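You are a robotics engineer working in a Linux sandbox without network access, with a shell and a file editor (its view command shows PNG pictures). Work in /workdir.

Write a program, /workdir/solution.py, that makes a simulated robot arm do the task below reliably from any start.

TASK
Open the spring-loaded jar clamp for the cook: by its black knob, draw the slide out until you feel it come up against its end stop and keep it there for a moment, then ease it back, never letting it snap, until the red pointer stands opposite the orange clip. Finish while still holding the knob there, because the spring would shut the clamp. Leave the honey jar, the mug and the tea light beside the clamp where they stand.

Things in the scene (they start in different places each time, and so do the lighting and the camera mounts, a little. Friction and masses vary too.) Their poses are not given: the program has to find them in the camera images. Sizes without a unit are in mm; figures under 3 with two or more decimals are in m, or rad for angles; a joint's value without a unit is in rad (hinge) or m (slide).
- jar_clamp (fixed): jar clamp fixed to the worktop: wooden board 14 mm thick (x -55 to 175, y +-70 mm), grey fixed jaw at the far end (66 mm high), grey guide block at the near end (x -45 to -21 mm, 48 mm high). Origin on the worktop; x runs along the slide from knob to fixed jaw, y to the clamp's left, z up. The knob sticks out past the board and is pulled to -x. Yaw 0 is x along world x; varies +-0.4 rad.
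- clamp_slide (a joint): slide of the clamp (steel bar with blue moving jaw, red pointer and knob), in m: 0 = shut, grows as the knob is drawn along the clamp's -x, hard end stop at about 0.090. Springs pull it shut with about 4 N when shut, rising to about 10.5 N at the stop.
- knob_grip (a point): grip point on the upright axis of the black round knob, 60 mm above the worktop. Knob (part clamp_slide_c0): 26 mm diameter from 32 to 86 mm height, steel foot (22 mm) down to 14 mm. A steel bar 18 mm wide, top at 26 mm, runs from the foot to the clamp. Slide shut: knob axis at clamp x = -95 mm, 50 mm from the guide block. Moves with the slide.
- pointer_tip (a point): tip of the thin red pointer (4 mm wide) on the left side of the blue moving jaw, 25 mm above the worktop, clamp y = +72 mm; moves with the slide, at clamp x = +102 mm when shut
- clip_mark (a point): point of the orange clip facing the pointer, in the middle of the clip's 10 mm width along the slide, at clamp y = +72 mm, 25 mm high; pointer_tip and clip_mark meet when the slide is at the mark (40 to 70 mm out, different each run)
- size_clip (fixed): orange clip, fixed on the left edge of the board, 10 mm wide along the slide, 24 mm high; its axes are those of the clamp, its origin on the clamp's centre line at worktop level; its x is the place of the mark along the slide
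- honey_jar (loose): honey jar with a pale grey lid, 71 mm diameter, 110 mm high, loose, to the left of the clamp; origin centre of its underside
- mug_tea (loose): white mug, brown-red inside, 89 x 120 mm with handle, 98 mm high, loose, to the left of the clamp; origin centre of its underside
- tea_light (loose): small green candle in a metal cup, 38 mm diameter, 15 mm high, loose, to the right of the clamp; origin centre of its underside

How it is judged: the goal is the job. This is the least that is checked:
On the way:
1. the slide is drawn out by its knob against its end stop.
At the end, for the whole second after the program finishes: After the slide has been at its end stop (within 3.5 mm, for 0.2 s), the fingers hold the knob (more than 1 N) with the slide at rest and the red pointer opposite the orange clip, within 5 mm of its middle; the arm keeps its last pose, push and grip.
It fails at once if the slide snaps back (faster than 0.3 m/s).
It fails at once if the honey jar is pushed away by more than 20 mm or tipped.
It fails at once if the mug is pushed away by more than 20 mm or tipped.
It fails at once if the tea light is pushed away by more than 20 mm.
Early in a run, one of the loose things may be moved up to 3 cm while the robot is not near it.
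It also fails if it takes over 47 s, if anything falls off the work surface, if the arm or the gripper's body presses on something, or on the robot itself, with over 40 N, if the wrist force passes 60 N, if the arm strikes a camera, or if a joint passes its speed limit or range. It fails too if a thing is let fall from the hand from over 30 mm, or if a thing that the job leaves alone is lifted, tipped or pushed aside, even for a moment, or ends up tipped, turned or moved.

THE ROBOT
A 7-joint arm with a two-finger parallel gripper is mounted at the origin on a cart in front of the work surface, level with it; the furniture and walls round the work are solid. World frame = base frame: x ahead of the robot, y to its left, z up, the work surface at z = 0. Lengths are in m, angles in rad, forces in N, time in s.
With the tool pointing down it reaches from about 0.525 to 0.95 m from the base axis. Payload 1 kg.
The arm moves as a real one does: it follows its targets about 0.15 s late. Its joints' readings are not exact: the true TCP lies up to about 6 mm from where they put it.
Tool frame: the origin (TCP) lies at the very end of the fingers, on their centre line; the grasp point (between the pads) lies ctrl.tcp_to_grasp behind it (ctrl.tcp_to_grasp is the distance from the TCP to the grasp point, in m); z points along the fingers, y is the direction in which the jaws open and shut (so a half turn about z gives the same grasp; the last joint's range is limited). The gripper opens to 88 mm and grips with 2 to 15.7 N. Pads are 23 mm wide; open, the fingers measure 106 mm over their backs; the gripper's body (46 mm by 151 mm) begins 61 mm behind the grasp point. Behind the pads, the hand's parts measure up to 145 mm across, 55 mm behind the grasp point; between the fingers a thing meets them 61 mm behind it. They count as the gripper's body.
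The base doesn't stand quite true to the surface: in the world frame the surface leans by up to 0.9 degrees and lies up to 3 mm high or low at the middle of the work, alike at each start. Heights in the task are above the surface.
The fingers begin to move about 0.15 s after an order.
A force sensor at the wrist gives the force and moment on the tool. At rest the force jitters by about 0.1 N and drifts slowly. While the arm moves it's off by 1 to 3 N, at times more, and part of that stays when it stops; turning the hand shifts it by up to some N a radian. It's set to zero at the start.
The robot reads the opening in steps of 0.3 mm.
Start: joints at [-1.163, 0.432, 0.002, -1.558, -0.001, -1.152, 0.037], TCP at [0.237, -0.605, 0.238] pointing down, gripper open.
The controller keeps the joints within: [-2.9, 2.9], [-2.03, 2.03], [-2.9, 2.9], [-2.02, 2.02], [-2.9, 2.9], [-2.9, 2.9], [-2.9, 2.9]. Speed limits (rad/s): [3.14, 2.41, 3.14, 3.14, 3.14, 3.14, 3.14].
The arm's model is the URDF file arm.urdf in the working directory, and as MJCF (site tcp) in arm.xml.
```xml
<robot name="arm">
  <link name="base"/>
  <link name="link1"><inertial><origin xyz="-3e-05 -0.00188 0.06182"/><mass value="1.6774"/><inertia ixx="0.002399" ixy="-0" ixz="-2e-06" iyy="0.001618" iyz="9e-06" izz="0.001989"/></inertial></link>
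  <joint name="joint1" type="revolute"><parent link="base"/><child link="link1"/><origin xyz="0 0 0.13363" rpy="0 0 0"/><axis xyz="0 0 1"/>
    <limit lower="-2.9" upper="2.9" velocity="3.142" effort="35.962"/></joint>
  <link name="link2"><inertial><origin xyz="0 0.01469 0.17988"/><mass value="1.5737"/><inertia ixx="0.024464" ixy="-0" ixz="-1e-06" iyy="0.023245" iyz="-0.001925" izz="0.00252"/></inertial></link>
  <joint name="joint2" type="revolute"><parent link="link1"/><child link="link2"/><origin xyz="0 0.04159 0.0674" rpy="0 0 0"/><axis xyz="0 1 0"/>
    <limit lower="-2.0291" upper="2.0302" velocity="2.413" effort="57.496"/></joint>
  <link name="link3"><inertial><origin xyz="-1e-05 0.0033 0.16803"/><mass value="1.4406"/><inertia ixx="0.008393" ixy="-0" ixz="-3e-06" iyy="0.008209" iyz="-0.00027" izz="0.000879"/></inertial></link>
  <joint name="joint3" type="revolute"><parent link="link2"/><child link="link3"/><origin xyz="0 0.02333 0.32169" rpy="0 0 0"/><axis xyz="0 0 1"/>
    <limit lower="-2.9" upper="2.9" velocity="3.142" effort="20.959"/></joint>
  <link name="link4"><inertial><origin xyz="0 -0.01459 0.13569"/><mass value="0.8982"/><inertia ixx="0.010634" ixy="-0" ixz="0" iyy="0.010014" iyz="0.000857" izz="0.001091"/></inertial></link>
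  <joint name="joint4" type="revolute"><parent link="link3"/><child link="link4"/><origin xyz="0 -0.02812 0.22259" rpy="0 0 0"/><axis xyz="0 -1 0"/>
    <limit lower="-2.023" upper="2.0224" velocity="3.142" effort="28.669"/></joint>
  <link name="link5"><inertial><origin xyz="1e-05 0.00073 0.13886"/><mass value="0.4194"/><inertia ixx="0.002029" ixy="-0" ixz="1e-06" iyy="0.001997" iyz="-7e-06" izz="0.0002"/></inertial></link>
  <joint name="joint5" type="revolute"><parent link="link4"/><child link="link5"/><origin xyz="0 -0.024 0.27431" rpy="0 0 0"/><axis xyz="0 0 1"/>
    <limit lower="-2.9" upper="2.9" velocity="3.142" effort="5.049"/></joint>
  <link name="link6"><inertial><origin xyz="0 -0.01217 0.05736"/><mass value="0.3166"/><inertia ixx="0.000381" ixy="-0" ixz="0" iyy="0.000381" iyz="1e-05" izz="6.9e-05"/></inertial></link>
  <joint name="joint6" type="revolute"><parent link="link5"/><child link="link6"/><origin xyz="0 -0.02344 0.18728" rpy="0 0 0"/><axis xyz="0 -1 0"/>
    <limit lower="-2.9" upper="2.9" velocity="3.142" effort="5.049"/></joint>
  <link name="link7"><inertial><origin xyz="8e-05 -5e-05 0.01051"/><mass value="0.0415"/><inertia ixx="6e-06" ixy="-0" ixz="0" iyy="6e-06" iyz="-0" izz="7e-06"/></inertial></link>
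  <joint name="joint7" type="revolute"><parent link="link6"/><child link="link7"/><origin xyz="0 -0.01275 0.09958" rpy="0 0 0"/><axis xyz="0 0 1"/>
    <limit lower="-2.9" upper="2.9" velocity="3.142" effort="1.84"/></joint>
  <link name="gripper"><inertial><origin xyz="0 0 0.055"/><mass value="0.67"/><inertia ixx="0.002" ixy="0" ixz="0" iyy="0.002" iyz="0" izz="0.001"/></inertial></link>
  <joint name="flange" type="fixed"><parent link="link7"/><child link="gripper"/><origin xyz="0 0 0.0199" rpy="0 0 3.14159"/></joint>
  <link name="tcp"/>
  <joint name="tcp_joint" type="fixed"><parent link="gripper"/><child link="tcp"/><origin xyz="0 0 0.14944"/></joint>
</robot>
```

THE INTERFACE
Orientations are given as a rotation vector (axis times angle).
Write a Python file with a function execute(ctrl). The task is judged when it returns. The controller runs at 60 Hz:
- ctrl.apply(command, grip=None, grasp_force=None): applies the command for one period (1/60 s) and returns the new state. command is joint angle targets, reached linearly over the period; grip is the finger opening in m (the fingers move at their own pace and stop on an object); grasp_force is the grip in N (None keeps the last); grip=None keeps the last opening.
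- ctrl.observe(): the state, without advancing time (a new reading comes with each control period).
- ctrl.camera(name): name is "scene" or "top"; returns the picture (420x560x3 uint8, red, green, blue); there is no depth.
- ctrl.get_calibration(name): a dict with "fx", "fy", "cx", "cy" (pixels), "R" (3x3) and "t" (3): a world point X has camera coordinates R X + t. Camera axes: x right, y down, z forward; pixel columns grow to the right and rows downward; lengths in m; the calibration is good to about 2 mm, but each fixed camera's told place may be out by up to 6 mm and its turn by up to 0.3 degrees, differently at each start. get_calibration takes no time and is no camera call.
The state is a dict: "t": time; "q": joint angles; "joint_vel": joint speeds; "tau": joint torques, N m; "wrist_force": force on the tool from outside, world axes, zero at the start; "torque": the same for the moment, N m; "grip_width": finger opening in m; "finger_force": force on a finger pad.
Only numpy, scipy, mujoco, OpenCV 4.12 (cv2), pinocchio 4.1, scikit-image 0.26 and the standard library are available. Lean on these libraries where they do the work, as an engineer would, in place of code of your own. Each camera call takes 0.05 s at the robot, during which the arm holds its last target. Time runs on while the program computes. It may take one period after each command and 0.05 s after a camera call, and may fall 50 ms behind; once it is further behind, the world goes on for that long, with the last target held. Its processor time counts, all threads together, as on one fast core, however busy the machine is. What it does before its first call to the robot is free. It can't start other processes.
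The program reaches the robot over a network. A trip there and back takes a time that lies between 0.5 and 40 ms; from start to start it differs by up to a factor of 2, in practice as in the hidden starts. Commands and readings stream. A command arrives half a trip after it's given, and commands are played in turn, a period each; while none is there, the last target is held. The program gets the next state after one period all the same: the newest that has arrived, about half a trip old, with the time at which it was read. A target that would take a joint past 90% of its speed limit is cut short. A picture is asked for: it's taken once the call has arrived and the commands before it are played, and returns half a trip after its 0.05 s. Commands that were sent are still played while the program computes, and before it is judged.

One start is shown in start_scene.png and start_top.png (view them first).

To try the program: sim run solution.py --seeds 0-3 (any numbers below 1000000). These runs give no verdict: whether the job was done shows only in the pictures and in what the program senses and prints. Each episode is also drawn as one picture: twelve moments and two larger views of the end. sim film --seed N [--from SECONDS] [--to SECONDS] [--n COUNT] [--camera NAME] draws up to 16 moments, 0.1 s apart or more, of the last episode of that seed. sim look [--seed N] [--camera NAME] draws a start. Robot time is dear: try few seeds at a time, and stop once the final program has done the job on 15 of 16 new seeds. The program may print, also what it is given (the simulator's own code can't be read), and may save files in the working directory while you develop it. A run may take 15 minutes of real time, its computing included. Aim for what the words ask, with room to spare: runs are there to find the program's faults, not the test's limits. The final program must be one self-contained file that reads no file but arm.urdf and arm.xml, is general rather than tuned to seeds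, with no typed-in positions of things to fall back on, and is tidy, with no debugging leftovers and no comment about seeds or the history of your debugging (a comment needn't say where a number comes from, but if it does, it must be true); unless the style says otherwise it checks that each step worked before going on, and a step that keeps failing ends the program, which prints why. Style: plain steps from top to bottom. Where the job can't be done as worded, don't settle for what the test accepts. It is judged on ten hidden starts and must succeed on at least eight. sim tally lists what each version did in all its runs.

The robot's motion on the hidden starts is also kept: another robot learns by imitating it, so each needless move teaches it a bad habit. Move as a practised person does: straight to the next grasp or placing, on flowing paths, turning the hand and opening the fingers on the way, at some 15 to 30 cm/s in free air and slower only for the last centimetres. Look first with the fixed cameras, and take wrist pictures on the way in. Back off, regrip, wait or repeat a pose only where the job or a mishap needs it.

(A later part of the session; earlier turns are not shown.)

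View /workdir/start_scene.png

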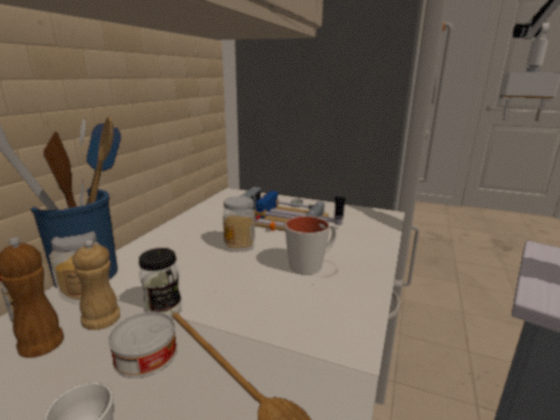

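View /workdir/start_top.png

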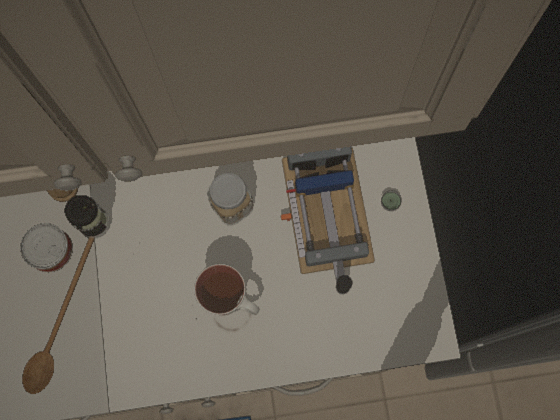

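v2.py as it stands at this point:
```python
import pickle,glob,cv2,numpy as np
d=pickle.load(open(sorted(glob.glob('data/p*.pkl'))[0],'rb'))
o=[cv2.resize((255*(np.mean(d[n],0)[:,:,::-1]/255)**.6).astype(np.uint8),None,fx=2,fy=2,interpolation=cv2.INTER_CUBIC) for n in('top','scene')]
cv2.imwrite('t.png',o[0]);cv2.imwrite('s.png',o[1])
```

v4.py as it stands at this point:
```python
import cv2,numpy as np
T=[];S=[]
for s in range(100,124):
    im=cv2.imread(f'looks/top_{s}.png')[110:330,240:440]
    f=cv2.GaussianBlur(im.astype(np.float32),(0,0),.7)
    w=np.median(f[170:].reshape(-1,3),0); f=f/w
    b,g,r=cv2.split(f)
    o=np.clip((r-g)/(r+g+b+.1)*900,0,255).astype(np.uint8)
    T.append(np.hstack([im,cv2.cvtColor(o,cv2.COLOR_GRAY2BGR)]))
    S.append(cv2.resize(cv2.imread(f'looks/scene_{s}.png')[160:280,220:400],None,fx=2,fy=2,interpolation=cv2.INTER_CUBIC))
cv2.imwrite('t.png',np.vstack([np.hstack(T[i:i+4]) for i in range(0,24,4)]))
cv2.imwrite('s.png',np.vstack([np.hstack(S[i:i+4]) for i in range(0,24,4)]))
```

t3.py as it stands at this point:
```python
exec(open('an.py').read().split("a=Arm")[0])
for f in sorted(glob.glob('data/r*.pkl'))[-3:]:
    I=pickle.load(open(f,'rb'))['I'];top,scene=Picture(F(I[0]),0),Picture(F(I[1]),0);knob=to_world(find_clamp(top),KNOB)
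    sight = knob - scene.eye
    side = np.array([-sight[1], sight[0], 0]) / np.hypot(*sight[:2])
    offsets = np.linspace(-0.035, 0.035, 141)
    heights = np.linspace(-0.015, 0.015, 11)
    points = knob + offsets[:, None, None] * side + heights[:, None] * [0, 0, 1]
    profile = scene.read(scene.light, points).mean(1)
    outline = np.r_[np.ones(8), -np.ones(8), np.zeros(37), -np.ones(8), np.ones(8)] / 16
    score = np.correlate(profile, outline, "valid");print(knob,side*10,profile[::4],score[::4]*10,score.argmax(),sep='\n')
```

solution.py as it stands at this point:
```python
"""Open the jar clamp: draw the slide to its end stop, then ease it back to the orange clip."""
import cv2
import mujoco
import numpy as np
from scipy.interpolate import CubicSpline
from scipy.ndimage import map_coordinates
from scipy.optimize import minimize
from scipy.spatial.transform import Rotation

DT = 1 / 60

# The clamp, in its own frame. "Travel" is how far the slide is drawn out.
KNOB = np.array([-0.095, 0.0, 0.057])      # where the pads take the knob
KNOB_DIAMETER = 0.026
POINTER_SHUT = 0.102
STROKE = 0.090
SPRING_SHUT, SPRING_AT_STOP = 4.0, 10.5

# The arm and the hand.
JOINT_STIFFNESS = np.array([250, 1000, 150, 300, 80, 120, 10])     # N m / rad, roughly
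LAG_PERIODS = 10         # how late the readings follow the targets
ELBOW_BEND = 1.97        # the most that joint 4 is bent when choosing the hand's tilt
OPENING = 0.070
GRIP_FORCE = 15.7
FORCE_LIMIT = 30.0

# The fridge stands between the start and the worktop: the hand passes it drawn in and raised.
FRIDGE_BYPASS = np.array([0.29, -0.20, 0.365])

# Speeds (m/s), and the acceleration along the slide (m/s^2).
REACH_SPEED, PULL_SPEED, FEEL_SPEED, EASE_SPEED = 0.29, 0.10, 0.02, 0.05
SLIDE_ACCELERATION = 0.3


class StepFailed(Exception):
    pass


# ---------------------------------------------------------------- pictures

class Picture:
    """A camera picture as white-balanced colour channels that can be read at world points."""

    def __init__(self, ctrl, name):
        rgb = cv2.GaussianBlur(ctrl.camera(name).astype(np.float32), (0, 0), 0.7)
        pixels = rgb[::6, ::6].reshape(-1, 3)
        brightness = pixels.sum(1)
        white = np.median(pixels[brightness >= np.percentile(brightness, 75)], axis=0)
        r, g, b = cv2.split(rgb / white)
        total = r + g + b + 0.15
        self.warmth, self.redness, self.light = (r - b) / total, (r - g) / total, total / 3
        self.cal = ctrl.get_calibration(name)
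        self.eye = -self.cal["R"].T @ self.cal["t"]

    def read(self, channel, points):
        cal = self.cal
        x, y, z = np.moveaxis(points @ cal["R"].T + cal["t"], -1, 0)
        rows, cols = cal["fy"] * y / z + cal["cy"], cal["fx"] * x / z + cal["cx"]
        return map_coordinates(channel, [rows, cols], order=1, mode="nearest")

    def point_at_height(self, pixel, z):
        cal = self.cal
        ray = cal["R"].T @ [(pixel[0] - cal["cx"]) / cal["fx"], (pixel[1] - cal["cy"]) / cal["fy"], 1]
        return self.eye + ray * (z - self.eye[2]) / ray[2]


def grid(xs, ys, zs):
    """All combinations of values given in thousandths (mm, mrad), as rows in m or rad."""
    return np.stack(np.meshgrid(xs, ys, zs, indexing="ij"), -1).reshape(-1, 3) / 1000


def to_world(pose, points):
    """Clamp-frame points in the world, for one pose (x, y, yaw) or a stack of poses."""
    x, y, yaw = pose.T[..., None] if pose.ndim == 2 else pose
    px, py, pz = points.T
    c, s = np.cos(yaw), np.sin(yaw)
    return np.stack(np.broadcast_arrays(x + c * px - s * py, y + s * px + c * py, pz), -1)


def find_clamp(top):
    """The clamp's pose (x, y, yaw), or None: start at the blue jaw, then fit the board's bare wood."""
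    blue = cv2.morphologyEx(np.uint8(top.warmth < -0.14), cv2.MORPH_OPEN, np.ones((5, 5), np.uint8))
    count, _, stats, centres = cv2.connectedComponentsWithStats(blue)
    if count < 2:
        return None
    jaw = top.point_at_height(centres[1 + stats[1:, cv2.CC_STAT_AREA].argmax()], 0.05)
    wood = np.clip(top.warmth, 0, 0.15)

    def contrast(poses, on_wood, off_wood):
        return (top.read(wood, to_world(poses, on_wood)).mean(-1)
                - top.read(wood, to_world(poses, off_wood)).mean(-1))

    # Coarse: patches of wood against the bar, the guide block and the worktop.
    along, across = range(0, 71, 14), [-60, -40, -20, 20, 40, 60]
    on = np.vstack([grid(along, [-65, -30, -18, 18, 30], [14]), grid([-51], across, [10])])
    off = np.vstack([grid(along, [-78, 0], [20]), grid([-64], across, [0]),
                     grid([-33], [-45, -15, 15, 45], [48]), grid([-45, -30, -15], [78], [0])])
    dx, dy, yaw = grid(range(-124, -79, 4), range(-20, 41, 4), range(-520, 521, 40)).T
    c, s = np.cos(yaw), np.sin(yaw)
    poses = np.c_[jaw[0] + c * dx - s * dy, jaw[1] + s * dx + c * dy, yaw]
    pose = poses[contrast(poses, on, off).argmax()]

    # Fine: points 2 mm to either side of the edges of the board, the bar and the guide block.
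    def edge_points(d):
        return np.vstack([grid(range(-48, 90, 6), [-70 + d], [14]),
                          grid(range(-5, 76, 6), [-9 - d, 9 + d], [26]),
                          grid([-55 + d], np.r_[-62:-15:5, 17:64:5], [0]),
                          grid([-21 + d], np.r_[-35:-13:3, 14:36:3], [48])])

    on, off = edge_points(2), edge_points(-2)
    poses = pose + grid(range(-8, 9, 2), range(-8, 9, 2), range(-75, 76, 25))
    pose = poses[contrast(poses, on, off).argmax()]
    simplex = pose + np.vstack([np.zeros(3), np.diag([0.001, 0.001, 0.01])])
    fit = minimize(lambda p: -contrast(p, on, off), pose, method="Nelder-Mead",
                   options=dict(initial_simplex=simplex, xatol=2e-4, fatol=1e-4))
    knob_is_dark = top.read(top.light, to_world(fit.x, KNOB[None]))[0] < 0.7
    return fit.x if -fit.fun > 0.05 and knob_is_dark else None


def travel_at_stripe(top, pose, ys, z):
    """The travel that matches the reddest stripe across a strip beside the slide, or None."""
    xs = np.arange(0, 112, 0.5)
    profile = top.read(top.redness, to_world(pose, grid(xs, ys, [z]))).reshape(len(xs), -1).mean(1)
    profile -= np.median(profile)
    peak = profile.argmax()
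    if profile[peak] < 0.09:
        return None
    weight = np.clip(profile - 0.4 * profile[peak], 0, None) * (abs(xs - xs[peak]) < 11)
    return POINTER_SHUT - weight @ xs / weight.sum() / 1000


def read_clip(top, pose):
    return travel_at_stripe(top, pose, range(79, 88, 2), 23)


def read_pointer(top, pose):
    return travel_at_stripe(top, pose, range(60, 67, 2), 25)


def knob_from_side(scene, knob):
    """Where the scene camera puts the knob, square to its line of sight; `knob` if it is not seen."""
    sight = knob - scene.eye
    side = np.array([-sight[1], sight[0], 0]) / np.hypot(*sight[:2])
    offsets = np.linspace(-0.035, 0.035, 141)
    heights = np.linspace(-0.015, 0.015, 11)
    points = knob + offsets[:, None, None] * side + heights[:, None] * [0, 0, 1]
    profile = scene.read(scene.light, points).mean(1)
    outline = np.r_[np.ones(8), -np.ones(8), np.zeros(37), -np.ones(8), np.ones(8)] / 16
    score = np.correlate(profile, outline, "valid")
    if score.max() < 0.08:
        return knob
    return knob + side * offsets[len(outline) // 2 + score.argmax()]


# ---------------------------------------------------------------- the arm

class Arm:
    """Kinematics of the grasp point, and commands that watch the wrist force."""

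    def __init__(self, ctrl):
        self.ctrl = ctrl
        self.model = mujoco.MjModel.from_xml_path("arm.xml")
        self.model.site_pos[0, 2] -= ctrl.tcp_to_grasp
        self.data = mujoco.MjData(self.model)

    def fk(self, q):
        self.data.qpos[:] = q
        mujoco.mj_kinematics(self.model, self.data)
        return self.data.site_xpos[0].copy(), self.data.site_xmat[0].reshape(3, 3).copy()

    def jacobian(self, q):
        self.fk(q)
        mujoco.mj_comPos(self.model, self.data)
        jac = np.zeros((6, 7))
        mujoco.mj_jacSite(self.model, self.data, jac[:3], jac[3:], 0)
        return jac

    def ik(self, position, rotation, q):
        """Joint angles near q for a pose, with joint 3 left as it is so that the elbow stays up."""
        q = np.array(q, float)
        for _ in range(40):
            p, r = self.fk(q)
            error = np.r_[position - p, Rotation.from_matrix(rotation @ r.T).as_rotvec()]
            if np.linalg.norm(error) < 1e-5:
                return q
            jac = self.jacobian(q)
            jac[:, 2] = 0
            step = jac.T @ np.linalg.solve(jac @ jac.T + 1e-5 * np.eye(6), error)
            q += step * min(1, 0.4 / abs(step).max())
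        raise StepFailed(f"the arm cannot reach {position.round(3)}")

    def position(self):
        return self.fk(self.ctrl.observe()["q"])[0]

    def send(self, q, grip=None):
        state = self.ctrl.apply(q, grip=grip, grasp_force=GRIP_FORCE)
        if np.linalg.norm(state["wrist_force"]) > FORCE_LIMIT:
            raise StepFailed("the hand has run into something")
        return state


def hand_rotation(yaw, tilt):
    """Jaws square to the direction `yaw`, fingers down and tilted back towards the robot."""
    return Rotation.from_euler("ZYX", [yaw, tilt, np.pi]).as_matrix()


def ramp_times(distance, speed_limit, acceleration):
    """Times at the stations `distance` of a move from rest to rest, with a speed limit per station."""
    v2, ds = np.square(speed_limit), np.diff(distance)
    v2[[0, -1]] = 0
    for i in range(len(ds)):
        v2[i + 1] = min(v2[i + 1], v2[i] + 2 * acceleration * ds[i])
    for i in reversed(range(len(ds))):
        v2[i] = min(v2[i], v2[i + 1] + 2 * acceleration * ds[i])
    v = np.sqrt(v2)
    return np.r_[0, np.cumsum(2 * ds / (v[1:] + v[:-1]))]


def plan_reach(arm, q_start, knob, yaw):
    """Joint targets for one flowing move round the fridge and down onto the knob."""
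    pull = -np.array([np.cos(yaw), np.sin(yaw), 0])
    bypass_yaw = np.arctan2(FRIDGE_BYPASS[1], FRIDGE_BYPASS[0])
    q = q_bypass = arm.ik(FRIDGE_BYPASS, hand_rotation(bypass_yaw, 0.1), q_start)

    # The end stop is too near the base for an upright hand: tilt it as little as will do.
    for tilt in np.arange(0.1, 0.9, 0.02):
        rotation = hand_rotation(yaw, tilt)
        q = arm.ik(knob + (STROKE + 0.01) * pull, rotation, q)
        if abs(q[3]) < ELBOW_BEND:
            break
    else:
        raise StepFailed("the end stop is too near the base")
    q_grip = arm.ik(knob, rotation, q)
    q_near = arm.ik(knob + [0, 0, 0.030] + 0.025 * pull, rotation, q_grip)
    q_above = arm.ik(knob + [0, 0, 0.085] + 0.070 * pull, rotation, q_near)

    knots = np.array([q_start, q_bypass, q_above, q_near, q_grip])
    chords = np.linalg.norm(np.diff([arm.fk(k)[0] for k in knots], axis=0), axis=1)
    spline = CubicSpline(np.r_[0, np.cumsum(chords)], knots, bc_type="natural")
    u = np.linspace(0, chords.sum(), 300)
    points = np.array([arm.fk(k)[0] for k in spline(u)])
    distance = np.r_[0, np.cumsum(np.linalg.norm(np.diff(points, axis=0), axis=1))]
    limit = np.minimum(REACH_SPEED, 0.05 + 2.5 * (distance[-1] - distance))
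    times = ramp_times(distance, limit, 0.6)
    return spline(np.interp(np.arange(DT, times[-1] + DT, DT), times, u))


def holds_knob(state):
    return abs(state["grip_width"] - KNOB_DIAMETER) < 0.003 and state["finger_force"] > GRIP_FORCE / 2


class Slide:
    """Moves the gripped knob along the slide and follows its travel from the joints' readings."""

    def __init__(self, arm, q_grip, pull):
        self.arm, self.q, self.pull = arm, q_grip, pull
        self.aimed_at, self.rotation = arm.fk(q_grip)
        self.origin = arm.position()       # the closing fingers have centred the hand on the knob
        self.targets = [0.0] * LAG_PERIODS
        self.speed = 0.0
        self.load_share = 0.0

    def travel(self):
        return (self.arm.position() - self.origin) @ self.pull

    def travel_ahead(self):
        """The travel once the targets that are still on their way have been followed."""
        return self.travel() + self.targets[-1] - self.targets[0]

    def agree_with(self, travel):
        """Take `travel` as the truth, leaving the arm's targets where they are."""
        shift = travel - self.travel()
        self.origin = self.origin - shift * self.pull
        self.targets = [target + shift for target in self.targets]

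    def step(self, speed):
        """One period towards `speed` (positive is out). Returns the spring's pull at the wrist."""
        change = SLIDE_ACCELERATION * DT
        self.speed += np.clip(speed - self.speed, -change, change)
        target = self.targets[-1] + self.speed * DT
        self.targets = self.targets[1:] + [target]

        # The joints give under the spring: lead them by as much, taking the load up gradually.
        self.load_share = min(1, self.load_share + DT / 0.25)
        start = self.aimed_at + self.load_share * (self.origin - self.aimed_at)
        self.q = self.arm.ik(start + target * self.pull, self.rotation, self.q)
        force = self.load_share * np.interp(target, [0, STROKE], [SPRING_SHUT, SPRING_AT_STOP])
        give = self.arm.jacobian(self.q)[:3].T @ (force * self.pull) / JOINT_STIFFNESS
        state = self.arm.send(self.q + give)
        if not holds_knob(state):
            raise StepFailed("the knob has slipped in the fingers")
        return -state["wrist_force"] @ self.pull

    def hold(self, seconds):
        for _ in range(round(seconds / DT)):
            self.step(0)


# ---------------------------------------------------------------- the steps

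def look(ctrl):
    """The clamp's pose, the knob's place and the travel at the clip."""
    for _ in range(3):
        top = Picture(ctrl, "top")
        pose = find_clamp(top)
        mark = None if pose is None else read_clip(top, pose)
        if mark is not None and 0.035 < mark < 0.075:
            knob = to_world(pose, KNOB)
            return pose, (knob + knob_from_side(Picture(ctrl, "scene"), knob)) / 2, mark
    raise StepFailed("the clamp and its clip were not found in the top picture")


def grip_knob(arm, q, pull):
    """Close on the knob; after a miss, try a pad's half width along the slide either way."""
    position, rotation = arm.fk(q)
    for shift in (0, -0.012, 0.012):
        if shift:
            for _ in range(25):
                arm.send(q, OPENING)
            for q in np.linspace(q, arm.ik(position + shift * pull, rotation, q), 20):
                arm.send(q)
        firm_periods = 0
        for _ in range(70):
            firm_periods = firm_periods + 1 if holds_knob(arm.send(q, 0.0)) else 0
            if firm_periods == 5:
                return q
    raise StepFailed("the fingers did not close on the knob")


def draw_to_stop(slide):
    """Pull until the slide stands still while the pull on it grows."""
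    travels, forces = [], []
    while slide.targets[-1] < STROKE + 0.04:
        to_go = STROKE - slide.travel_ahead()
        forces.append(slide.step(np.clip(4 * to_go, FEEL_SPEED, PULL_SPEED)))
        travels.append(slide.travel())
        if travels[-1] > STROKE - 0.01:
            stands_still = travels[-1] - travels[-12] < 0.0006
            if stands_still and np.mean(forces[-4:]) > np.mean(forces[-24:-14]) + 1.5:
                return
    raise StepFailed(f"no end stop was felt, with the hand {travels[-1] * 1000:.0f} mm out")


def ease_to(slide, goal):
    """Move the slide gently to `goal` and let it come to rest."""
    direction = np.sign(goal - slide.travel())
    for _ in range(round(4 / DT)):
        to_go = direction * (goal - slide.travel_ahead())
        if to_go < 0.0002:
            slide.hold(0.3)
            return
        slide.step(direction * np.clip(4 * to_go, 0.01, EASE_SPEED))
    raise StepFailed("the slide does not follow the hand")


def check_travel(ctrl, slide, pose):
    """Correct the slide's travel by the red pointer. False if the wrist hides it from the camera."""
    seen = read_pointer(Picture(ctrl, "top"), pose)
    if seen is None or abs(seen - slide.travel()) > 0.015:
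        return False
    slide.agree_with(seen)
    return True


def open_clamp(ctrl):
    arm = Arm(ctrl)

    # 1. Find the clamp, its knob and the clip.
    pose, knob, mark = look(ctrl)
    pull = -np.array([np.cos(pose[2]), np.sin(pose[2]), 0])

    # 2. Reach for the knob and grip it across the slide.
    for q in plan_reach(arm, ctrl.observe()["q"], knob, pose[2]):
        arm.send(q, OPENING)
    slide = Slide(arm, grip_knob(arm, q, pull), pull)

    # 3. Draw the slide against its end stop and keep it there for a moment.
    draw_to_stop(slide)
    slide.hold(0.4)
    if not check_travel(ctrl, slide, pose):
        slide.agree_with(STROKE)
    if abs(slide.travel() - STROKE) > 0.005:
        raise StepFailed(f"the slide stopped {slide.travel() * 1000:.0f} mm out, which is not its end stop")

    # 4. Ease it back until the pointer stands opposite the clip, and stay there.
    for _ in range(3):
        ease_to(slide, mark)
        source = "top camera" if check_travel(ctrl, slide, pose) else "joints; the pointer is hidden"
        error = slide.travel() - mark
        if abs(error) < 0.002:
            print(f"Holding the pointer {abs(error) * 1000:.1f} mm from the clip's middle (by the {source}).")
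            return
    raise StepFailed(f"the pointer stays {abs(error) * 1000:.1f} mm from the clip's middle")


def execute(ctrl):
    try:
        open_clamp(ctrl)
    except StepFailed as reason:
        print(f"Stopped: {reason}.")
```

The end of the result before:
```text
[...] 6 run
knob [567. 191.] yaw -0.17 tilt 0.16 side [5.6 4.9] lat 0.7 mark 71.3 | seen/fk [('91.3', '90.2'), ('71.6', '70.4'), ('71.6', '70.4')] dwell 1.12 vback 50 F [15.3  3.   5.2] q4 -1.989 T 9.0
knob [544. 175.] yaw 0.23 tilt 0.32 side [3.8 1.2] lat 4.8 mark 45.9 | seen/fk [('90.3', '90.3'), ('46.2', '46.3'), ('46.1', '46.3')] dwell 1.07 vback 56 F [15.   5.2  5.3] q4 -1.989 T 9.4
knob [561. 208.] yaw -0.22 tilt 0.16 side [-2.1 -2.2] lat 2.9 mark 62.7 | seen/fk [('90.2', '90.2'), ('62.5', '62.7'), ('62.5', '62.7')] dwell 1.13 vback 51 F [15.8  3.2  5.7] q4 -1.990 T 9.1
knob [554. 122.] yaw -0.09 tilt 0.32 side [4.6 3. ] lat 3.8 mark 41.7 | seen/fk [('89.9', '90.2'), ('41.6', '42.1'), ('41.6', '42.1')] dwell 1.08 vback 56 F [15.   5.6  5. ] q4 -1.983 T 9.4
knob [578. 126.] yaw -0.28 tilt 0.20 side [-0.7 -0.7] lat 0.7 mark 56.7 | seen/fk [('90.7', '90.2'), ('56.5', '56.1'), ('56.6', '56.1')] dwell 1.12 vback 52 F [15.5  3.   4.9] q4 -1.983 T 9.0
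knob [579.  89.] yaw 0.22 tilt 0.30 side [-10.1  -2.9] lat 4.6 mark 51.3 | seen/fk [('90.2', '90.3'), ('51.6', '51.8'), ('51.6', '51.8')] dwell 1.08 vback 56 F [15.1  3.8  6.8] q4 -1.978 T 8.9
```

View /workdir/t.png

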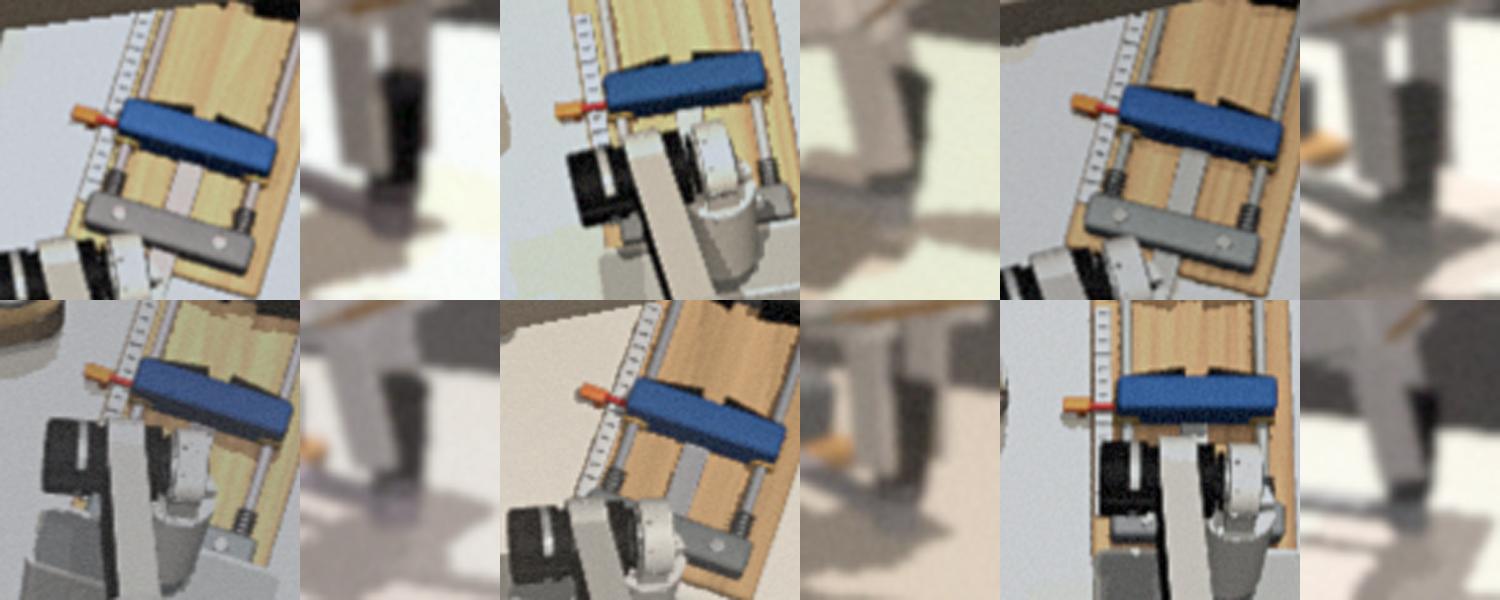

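```bash
cd /workdir; for s in $(seq 160 279); do f=$(sim look --seed $s --camera top | awk '{print $2}'); mv $f looks/top_$s.png; done
cat > t4.py <<'E'
exec(open('an.py').read().split("a=Arm")[0])
import solution
cal=pickle.load(open(sorted(glob.glob('data/p*.pkl'))[0],'rb'))['top_cal']
mm=solution.minimize;fs=[]
def spy(*a,**k):
    r=mm(*a,**k);fs.append(-r.fun);return r
solution.minimize=spy
R=[]
for s in range(100,280):
    top=Picture(F((0,cv2.imread(f'looks/top_{s}.png')[:,:,::-1],cal)),0);p=find_clamp(top)
    if p is None: print(s,'FAIL',fs[-1]);continue
    c,t=read_clip(top,p),read_pointer(top,p)
    xs=np.arange(0,112,.5);pr=top.read(top.redness,to_world(p,grid(xs,range(79,88,2),[23]))).reshape(len(xs),-1).mean(1)
    if c is None or t is None or abs(t)>.004 or not .037<c<.073: print(s,c,t,fs[-1])
    R.append([fs[-1],pr.max()-np.median(pr),top.read(top.light,to_world(p,KNOB[None]))[0]])
print((np.percentile(R,[0,5,50,100],axis=0)*100))
E
python t4.py
cat solution.py log_tail.py > exp.py; sim run exp.py --seeds 142,149,129 | grep -v drawn; python an.py 3
```

View /workdir/t.png

```text
118 0.05681431231637786 None 0.1192568689584732
183 0.047443523788837864 None 0.08344043791294098
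201 0.05412527245833914 0.0047212432935821586 0.10667529702186584
219 None 0.00010701544467246749 0.10752546787261963
223 0.05321959039418152 0.0044151839269579995 0.1003195270895958
[[ 8.   8.6 12.9]
 [ 8.6 12.6 16.1]
 [10.8 17.8 30. ]
 [12.8 23.5 56. ]]
seed 142: ran (10.98 s, 0.07 s of it while the program computed)
  peaks (forces smoothed over 0.04 s; joint_speed as a share of its limit): {'wrist_N': 14.79, 'joint_speed': 0.26}
  printed:
    Holding the pointer 0.3 mm from the clip's middle (by the top camera).
seed 149: ran (10.89 s, 0.07 s of it while the program computed)
  peaks (forces smoothed over 0.04 s; joint_speed as a share of its limit): {'wrist_N': 14.68, 'joint_speed': 0.26}
  printed:
    Holding the pointer 0.0 mm from the clip's middle (by the top camera).
seed 129: ran (11.27 s, 0.07 s of it while the program computed)
  peaks (forces smoothed over 0.04 s; joint_speed as a share of its limit): {'wrist_N': 14.56, 'joint_speed': 0.26}
  printed:
    Holding the pointer 0.0 mm from the clip's middle (by the top camera).
3 run
knob [527.  86.] yaw 0.19 tilt 0.48 side [8.2 2.1] lat 1.7 mark 57.5 | seen/fk [('90.4', '90.3'), ('57.5', '57.5'), ('57.7', '57.4')] dwell 1.07 vback 55 F [14.5  2.2  5.7] q4 -1.980 T 8.7
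knob [548.  71.] yaw 0.32 tilt 0.42 side [-1.  -0.1] lat 3.4 mark 48.5 | seen/fk [('90.9', '90.4'), ('48.5', '48.4'), ('48.5', '48.4')] dwell 1.07 vback 54 F [14.5  4.   7.7] q4 -1.977 T 9.1
knob [532.  57.] yaw 0.37 tilt 0.52 side [1.  0.1] lat -4.0 mark 48.8 | seen/fk [('90.5', '90.3'), ('49.1', '48.9'), ('49.1', '48.9')] dwell 1.07 vback 54 F [14.7  2.5  4.8] q4 -1.974 T 8.8
```

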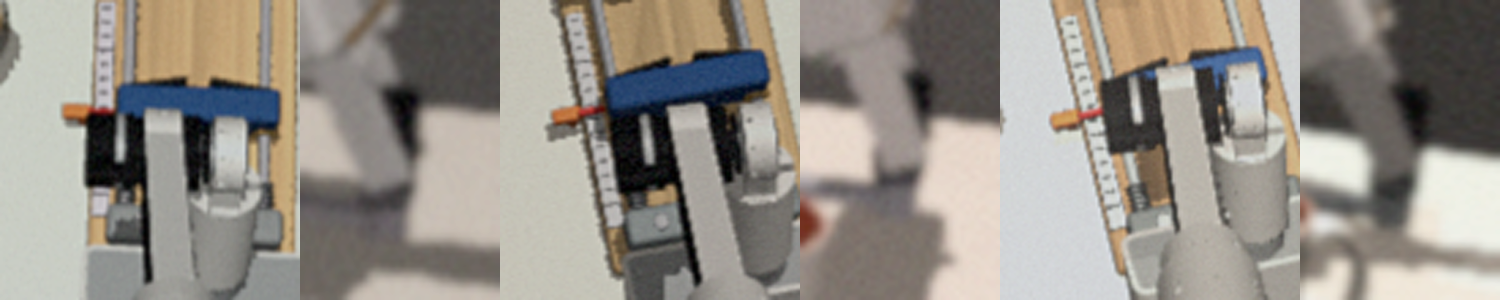

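```bash
cd /workdir; python - <<'E'
s=open('solution.py').read()
s=s.replace("def travel_at_stripe(top, pose, ys, z):","def travel_at_stripe(top, pose, ys, z, least_redness):").replace("profile[peak] < 0.09","profile[peak] < least_redness")
s=s.replace("range(79, 88, 2), 23)","range(79, 88, 2), 23, least_redness=0.04)").replace("range(60, 67, 2), 25)","range(60, 67, 2), 25, least_redness=0.09)")
s=s.replace('''        slide.agree_with(STROKE)
    if abs(''','''        slide.agree_with(STROKE)
    elif abs(''')
s=s.replace("[0] < 0.7","[0] < 0.75")
open('solution.py','w').write(s)
E
python t4.py
cat solution.py log_tail.py > exp.py; sim run exp.py --seeds 219 | grep -v drawn
cat solution.py - log_tail.py > inj.py <<'E'
_look=look
def look(ctrl):
    p,k,m=_look(ctrl); return p,k-0.024*np.array([np.cos(p[2]),np.sin(p[2]),0]),m
def read_pointer(top,pose): return None
E
sim run inj.py --seeds 3 | grep -v drawn; python an.py 2; python an.py 1 v | head -30;python an.py 2 >/dev/null
```

View /workdir/t.png

```text
118 0.05681431231637786 None 0.1192568689584732
183 0.047443523788837864 None 0.08344043791294098
201 0.05412527245833914 0.0047212432935821586 0.10667529702186584
223 0.05321959039418152 0.0044151839269579995 0.1003195270895958
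[[ 8.   8.6 12.9]
 [ 8.6 12.6 16.1]
 [10.8 17.8 30. ]
 [12.8 23.5 56. ]]
seed 219: ran (10.67 s)
  peaks (forces smoothed over 0.04 s; joint_speed as a share of its limit): {'wrist_N': 14.66, 'joint_speed': 0.26}
  printed:
    Holding the pointer 0.2 mm from the clip's middle (by the top camera).
1 run
seed 3: ran (10.67 s, 0.05 s of it while the program computed)
  peaks (forces smoothed over 0.04 s; joint_speed as a share of its limit): {'wrist_N': 15.0, 'joint_speed': 0.25}
  printed:
    Holding the pointer 0.0 mm from the clip's middle (by the joints; the pointer is hidden).
1 run
knob [565.  77.] yaw 0.39 tilt 0.34 side [-1.  -0.1] lat -1.4 mark 64.7 | seen/fk [('90.2', '90.3'), ('64.9', '65.0'), ('64.9', '65.0')] dwell 1.08 vback 57 F [14.7  2.2  6.1] q4 -1.977 T 8.4
knob [531.  90.] yaw 0.07 tilt 0.58 side [3.7 1.5] lat 7.0 mark 68.9 | seen/fk [('90.6', '89.9'), ('69.2', '68.8'), ('69.1', '68.8')] dwell 1.07 vback 54 F [14.4  9.6  5.5] q4 -1.981 T 8.4
knob [531.  90.] yaw 0.07 tilt 0.58 side [3.7 1.5] lat 7.0 mark 68.9 | seen/fk [('90.6', '89.9'), ('69.2', '68.8'), ('69.1', '68.8')] dwell 1.07 vback 54 F [14.4  9.6  5.5] q4 -1.981 T 8.4
3.96 [-4.7 -7.1  6. ] [-13.7  -3.9  18.6] [-0.3 -0.2  0.3] 70.1 0.0
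4.04 [-1.6 -7.1  2.2] [-8.5 -5.1 11.9] [ 0.1 -0.6 -0.1] 70.1 0.0
4.12 [-0.1 -7.   0.3] [-4.5 -6.6  6.4] [ 0.2 -0.4 -0.3] 70.1 0.0
4.21 [ 0.1 -7.   0. ] [-2.  -6.5  2.8] [ 0.7  0.2 -0.2] 70.1 0.0
4.29 [ 0.1 -7.   0. ] [-0.8 -6.3  1. ] [0. 0. 0.] 70.1 0.0
4.38 [ 0.1 -7.   0. ] [-0.2 -6.7  0.4] [-0.6 -0.3  0. ] 60.2 0.0
4.46 [ 0.1 -7.   0. ] [-0.  -6.8  0.2] [-1.  -0.1  0.1] 44.1 0.0
4.54 [ 0.1 -7.   0. ] [ 0.  -0.9  0. ] [-0.8  7.   1.1] 27.0 3.6
4.62 [ 0.1 -7.   0. ] [0. 0. 0.] [-1.5  7.2  0.5] 24.7 15.8
4.71 [-3.2 -4.5 -0.2] [ 0.  -0.1  0. ] [-0.2  0.2 -1.3] 24.7 15.6
4.79 [-8.8 -2.  -0.4] [ 0. -0. -0.] [-0.6  4.6 -0.6] 24.7 15.7
4.88 [-17.    0.5  -0.6] [-0.   0.  -0.1] [2.7 5.8 2.2] 24.7 15.6
4.96 [-25.4   0.6  -0.6] [-1.8 -0.1 -0.2] [5.1 2.5 4. ] 24.7 15.6
5.04 [-34.7   0.6  -0.6] [-8.1 -0.1 -0. ] [5.7 1.8 4.4] 24.7 15.6
5.12 [-44.    0.6  -0.6] [-15.2  -0.1   0.1] [5.9 1.8 4.6] 24.7 15.5
5.21 [-53.4   0.6  -0.6] [-21.2  -0.1   0.1] [6.  1.7 3.7] 24.7 15.5
5.29 [-62.7   0.6  -0.6] [-29.3  -0.1   0.2] [7.1 1.7 3.2] 24.7 15.5
5.38 [-72.1   0.6  -0.6] [-37.9  -0.2   0.3] [7.9 1.8 4.4] 24.7 15.5
5.46 [-81.4   0.6  -0.5] [-45.9  -0.2   0.4] [8.  2.2 4.3] 24.7 15.5
5.54 [-90.6   0.6  -0.5] [-54.2  -0.2   0.5] [9.2 1.8 2.9] 24.7 15.5
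5.62 [-97.8   0.6  -0.4] [-62.3  -0.3   0.6] [9.1 1.6 4.4] 24.7 15.5
5.71 [-102.8    0.6   -0.4] [-69.6  -0.3   0.7] [8.8 2.6 5.5] 24.7 15.5
5.79 [-106.5    0.6   -0.3] [-75.2  -0.3   0.8] [9.6 1.6 3.6] 24.7 15.5
5.88 [-108.9    0.5   -0.3] [-79.3  -0.3   0.8] [9.4 2.5 3.8] 24.7 15.5
5.96 [-110.7    0.5   -0.3] [-82.3  -0.3   0.9] [10.2  1.7  4. ] 24.7 15.5
6.04 [-112.4    0.5   -0.3] [-84.3  -0.4   0.9] [9.9 1.6 4.4] 24.7 15.5
6.12 [-114.1    0.5   -0.3] [-86.   -0.4   0.9] [10.4  1.6  3.9] 24.7 15.5
6.21 [-115.8    0.5   -0.3] [-87.5  -0.4   0.9] [10.3  1.6  4.5] 24.7 15.5
6.29 [-117.4    0.5   -0.2] [-89.   -0.4   0.9] [10.5  2.1  4.3] 24.7 15.5
```

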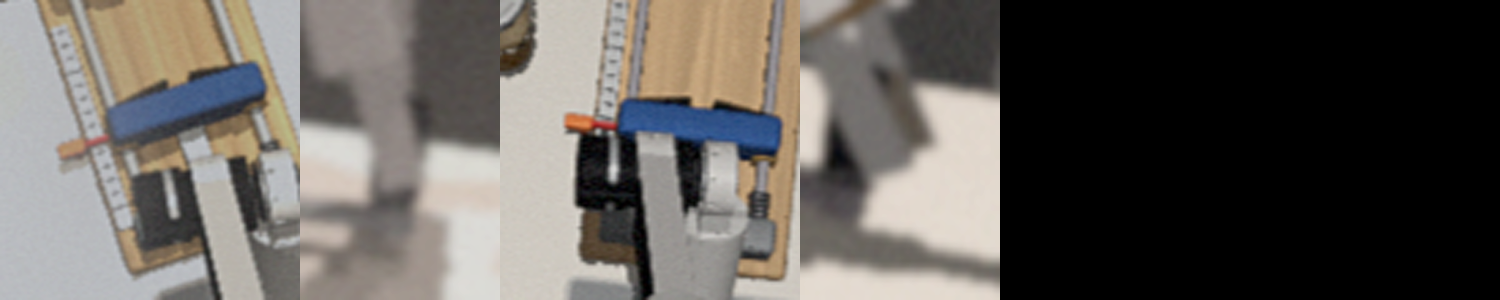

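```bash
cd /workdir; sed -i 's/KNOB_DIAMETER) < 0.003/KNOB_DIAMETER) < 0.002/' solution.py
cat solution.py - log_tail.py > inj.py <<'E'
_look=look
def look(ctrl):
    p,k,m=_look(ctrl); return p,k-0.027*np.array([np.cos(p[2]),np.sin(p[2]),0]),m
E
sim run inj.py --seeds 4 | grep -v drawn; python - <<'E'
import pickle,glob
L=pickle.load(open(sorted(glob.glob('data/r*.pkl'))[-1],'rb'))['L']
print([(round(s['t'],1),round(s['grip_width']*1e3,1)) for q,s in L[240::12]])
for f in sorted(glob.glob('data/r*.pkl')): print(round(pickle.load(open(f,'rb'))['L'][-1][1]['grip_width']*1e3,1),end=' ')
E
```

```text
seed 4: ran (13.35 s, 0.05 s of it while the program computed)
  peaks (forces smoothed over 0.04 s; joint_speed as a share of its limit): {'wrist_N': 14.92, 'joint_speed': 0.24}
  printed:
    Holding the pointer 0.1 mm from the clip's middle (by the top camera).
1 run
[(4.2, 70.1), (4.4, 70.1), (4.6, 70.1), (4.8, 61.5), (5.0, 21.9), (5.2, 0.5), (5.4, 0.5), (5.6, 0.5), (5.8, 0.5), (6.0, 14.9), (6.2, 55.7), (6.4, 69.8), (6.6, 70.1), (6.8, 45.9), (7.0, 25.2), (7.2, 24.9), (7.4, 24.9), (7.6, 24.9), (7.8, 24.9), (8.0, 24.9), (8.2, 24.9), (8.4, 24.9), (8.6, 24.9), (8.8, 24.9), (9.0, 24.9), (9.2, 24.9), (9.4, 24.9), (9.6, 24.9), (9.8, 24.9), (10.0, 24.9), (10.2, 24.9), (10.4, 24.9), (10.6, 24.9), (10.8, 24.9), (11.0, 24.9), (11.3, 24.9), (11.5, 24.9), (11.7, 24.9), (11.9, 24.9)]
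25.7 25.7 25.7 25.7 25.7 25.7 25.7 25.7 25.7 25.7 25.7 25.7 25.7 24.7 24.9
```

```bash
cd /workdir; sim run solution.py --seeds 1000-1007 | grep -v -e drawn -e printed; sim run solution.py --seeds 1008-1015 | grep -v -e drawn -e printed; sim tally; ls pics | grep _10[01]; sim film --seed 1000 --n 2 --camera top
```

```text
seed 1000: ran (10.43 s, 0.07 s of it while the program computed)
  peaks (forces smoothed over 0.04 s; joint_speed as a share of its limit): {'wrist_N': 14.79, 'joint_speed': 0.26}
    Holding the pointer 0.2 mm from the clip's middle (by the top camera).
seed 1001: ran (9.62 s, 0.07 s of it while the program computed)
  peaks (forces smoothed over 0.04 s; joint_speed as a share of its limit): {'wrist_N': 14.76, 'joint_speed': 0.26}
    Holding the pointer 0.1 mm from the clip's middle (by the top camera).
seed 1002: ran (10.13 s, 0.09 s of it while the program computed)
  peaks (forces smoothed over 0.04 s; joint_speed as a share of its limit): {'wrist_N': 14.95, 'joint_speed': 0.32}
    Holding the pointer 0.0 mm from the clip's middle (by the top camera).
seed 1003: ran (10.19 s, 0.09 s of it while the program computed)
  peaks (forces smoothed over 0.04 s; joint_speed as a share of its limit): {'wrist_N': 14.66, 'joint_speed': 0.24}
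    Holding the pointer 1.0 mm from the clip's middle (by the top camera).
seed 1004: ran (10.12 s)
  peaks (forces smoothed over 0.04 s; joint_speed as a share of its limit): {'wrist_N': 14.97, 'joint_speed': 0.25}
    Holding the pointer 0.1 mm from the clip's middle (by the top camera).
seed 1005: ran (10.59 s, 0.07 s of it while the program computed)
  peaks (forces smoothed over 0.04 s; joint_speed as a share of its limit): {'wrist_N': 14.8, 'joint_speed': 0.33}
    Holding the pointer 0.4 mm from the clip's middle (by the top camera).
seed 1006: ran (10.61 s, 0.07 s of it while the program computed)
  peaks (forces smoothed over 0.04 s; joint_speed as a share of its limit): {'wrist_N': 14.71, 'joint_speed': 0.32}
    Holding the pointer 0.6 mm from the clip's middle (by the top camera).
seed 1007: ran (10.55 s, 0.07 s of it while the program computed)
  peaks (forces smoothed over 0.04 s; joint_speed as a share of its limit): {'wrist_N': 14.69, 'joint_speed': 0.24}
    Holding the pointer 0.0 mm from the clip's middle (by the top camera).
8 run
seed 1008: ran (10.68 s, 0.07 s of it while the program computed)
  peaks (forces smoothed over 0.04 s; joint_speed as a share of its limit): {'wrist_N': 14.91, 'joint_speed': 0.33}
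    Holding the pointer 0.0 mm from the clip's middle (by the top camera).
seed 1009: ran (10.65 s, 0.06 s of it while the program computed)
  peaks (forces smoothed over 0.04 s; joint_speed as a share of its limit): {'wrist_N': 14.84, 'joint_speed': 0.27}
    Holding the pointer 0.2 mm from the clip's middle (by the top camera).
seed 1010: ran (10.36 s, 0.06 s of it while the program computed)
  peaks (forces smoothed over 0.04 s; joint_speed as a share of its limit): {'wrist_N': 14.61, 'joint_speed': 0.26}
    Holding the pointer 0.1 mm from the clip's middle (by the top camera).
seed 1011: ran (10.18 s, 0.06 s of it while the program computed)
  peaks (forces smoothed over 0.04 s; joint_speed as a share of its limit): {'wrist_N': 14.75, 'joint_speed': 0.24}
    Holding the pointer 0.0 mm from the clip's middle (by the top camera).
seed 1012: ran (10.05 s)
  peaks (forces smoothed over 0.04 s; joint_speed as a share of its limit): {'wrist_N': 15.01, 'joint_speed': 0.28}
    Holding the pointer 0.2 mm from the clip's middle (by the top camera).
seed 1013: ran (10.38 s, 0.05 s of it while the program computed)
  peaks (forces smoothed over 0.04 s; joint_speed as a share of its limit): {'wrist_N': 14.88, 'joint_speed': 0.24}
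    Holding the pointer 0.3 mm from the clip's middle (by the top camera).
seed 1014: ran (10.08 s, 0.07 s of it while the program computed)
  peaks (forces smoothed over 0.04 s; joint_speed as a share of its limit): {'wrist_N': 14.56, 'joint_speed': 0.26}
    Holding the pointer 0.1 mm from the clip's middle (by the top camera).
seed 1015: ran (10.19 s, 0.08 s of it while the program computed)
  peaks (forces smoothed over 0.04 s; joint_speed as a share of its limit): {'wrist_N': 14.94, 'joint_speed': 0.23}
    Holding the pointer 0.1 mm from the clip's middle (by the top camera).
8 run
version 1, probe.py: 4 runs, on seeds 0-3; peak wrist force 1 N, highest fall 0 mm, largest shift of a thing to be left alone 0 mm
version 2, exp.py: 2 runs, on seeds 0-1; peak wrist force 16 N, highest fall 0 mm, largest shift of a thing to be left alone 0 mm
version 3, exp.py: 3 runs, on seeds 2-4; peak wrist force 15 N, highest fall 0 mm, largest shift of a thing to be left alone 0 mm
version 4, exp.py: 9 runs, on seeds 5-10,129,142,149; peak wrist force 15 N, highest fall 0 mm, largest shift of a thing to be left alone 0 mm
version 5, exp.py: 1 runs, on seeds 219; peak wrist force 15 N, highest fall 0 mm, largest shift of a thing to be left alone 0 mm
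version 6, inj.py: 1 runs, on seeds 3; peak wrist force 15 N, highest fall 0 mm, largest shift of a thing to be left alone 0 mm
version 7, inj.py: 1 runs, on seeds 4; peak wrist force 15 N, highest fall 0 mm, largest shift of a thing to be left alone 0 mm
version 8, solution.py as it stands: 16 runs, on seeds 1000-1015; peak wrist force 15 N, highest fall 0 mm, largest shift of a thing to be left alone 0 mm
film_29_1000.png
film_29_1001.png
film_29_1002.png
film_29_1003.png
film_29_1004.png
film_29_1005.png
film_29_1006.png
film_29_1007.png
film_37_1008.png
film_37_1009.png
film_37_1010.png
film_37_1011.png
film_37_1012.png
film_37_1013.png
film_37_1014.png
film_37_1015.png
picture: /workdir/pics/part_1_1000.png
```

```bash
cd /workdir; python - <<'E'
import cv2,glob,numpy as np
o=[cv2.resize(cv2.imread(f)[800:1050,230:500],None,fx=1.5,fy=1.5,interpolation=cv2.INTER_CUBIC) for f in sorted(glob.glob('pics/film_*_10[01][0-9].png'))]
cv2.imwrite('t.png',np.vstack([np.hstack(o[i:i+4]) for i in range(0,16,4)]))
E
mkdir -p dev; mv probe.py v*.py t[1-4].py exp*.py inj.py log_tail.py an.py pl.py im.py st.py s.png data looks dev/; rm -rf __pycache__; sed -n '/the steps/,$p' solution.py
```

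View /workdir/t.png

```text
# ---------------------------------------------------------------- the steps

def look(ctrl):
    """The clamp's pose, the knob's place and the travel at the clip."""
    for _ in range(3):
        top = Picture(ctrl, "top")
        pose = find_clamp(top)
        mark = None if pose is None else read_clip(top, pose)
        if mark is not None and 0.035 < mark < 0.075:
            knob = to_world(pose, KNOB)
            return pose, (knob + knob_from_side(Picture(ctrl, "scene"), knob)) / 2, mark
    raise StepFailed("the clamp and its clip were not found in the top picture")


def grip_knob(arm, q, pull):
    """Close on the knob; after a miss, try a pad's half width along the slide either way."""
    position, rotation = arm.fk(q)
    for shift in (0, -0.012, 0.012):
        if shift:
            for _ in range(25):
                arm.send(q, OPENING)
            for q in np.linspace(q, arm.ik(position + shift * pull, rotation, q), 20):
                arm.send(q)
        firm_periods = 0
        for _ in range(70):
            firm_periods = firm_periods + 1 if holds_knob(arm.send(q, 0.0)) else 0
            if firm_periods == 5:
                return q
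    raise StepFailed("the fingers did not close on the knob")


def draw_to_stop(slide):
    """Pull until the slide stands still while the pull on it grows."""
    travels, forces = [], []
    while slide.targets[-1] < STROKE + 0.04:
        to_go = STROKE - slide.travel_ahead()
        forces.append(slide.step(np.clip(4 * to_go, FEEL_SPEED, PULL_SPEED)))
        travels.append(slide.travel())
        if travels[-1] > STROKE - 0.01:
            stands_still = travels[-1] - travels[-12] < 0.0006
            if stands_still and np.mean(forces[-4:]) > np.mean(forces[-24:-14]) + 1.5:
                return
    raise StepFailed(f"no end stop was felt, with the hand {travels[-1] * 1000:.0f} mm out")


def ease_to(slide, goal):
    """Move the slide gently to `goal` and let it come to rest."""
    direction = np.sign(goal - slide.travel())
    for _ in range(round(4 / DT)):
        to_go = direction * (goal - slide.travel_ahead())
        if to_go < 0.0002:
            slide.hold(0.3)
            return
        slide.step(direction * np.clip(4 * to_go, 0.01, EASE_SPEED))
    raise StepFailed("the slide does not follow the hand")


def check_travel(ctrl, slide, pose):
    """Correct the slide's travel by the red pointer. False if the wrist hides it from the camera."""
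    seen = read_pointer(Picture(ctrl, "top"), pose)
    if seen is None or abs(seen - slide.travel()) > 0.015:
        return False
    slide.agree_with(seen)
    return True


def open_clamp(ctrl):
    arm = Arm(ctrl)

    # 1. Find the clamp, its knob and the clip.
    pose, knob, mark = look(ctrl)
    pull = -np.array([np.cos(pose[2]), np.sin(pose[2]), 0])

    # 2. Reach for the knob and grip it across the slide.
    for q in plan_reach(arm, ctrl.observe()["q"], knob, pose[2]):
        arm.send(q, OPENING)
    slide = Slide(arm, grip_knob(arm, q, pull), pull)

    # 3. Draw the slide against its end stop and keep it there for a moment.
    draw_to_stop(slide)
    slide.hold(0.4)
    if not check_travel(ctrl, slide, pose):
        slide.agree_with(STROKE)
    elif abs(slide.travel() - STROKE) > 0.005:
        raise StepFailed(f"the slide stopped {slide.travel() * 1000:.0f} mm out, which is not its end stop")

    # 4. Ease it back until the pointer stands opposite the clip, and stay there.
    for _ in range(3):
        ease_to(slide, mark)
        source = "top camera" if check_travel(ctrl, slide, pose) else "joints; the pointer is hidden"
        error = slide.travel() - mark
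        if abs(error) < 0.002:
            print(f"Holding the pointer {abs(error) * 1000:.1f} mm from the clip's middle (by the {source}).")
            return
    raise StepFailed(f"the pointer stays {abs(error) * 1000:.1f} mm from the clip's middle")


def execute(ctrl):
    try:
        open_clamp(ctrl)
    except StepFailed as reason:
        print(f"Stopped: {reason}.")
```

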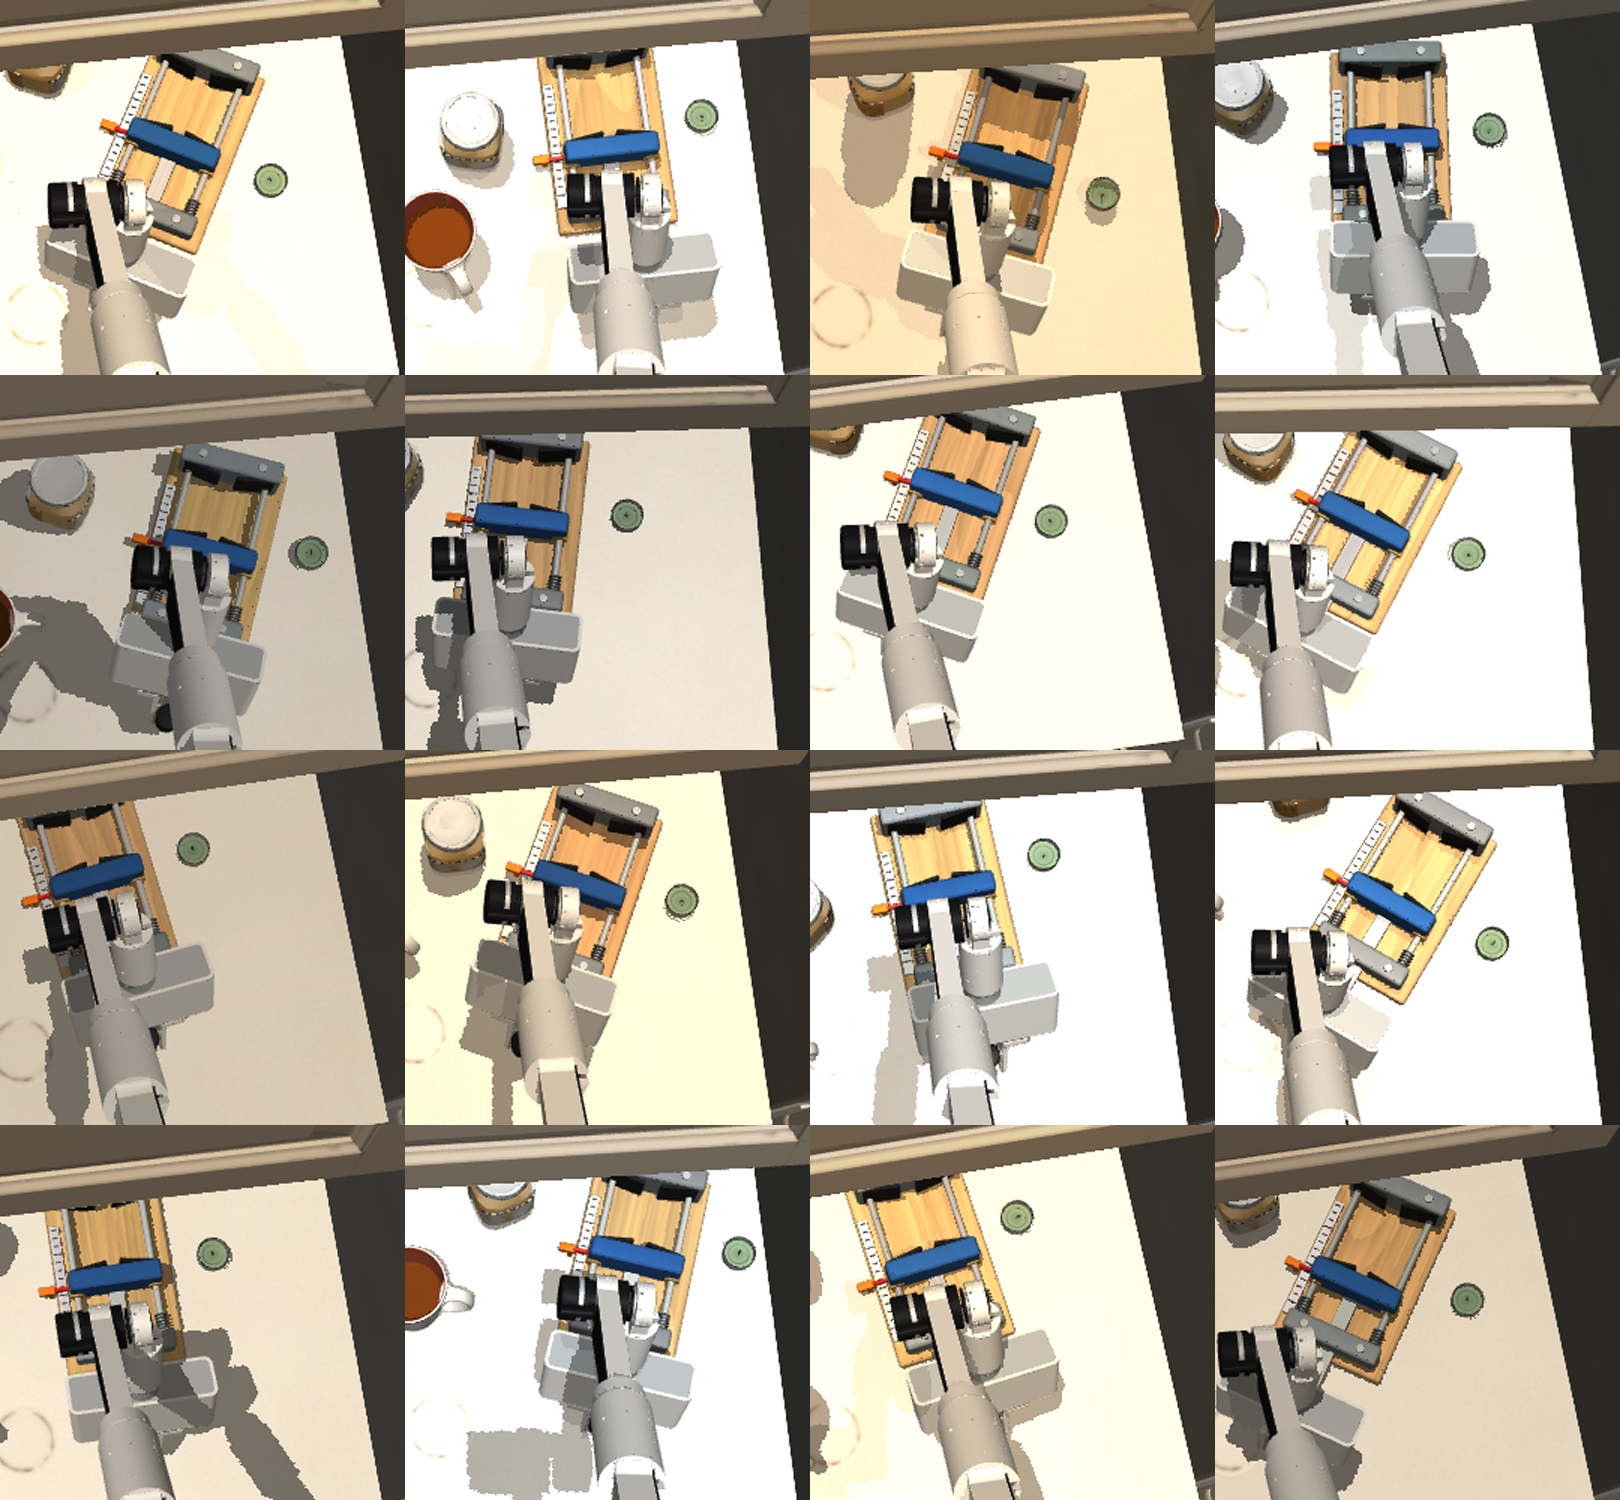

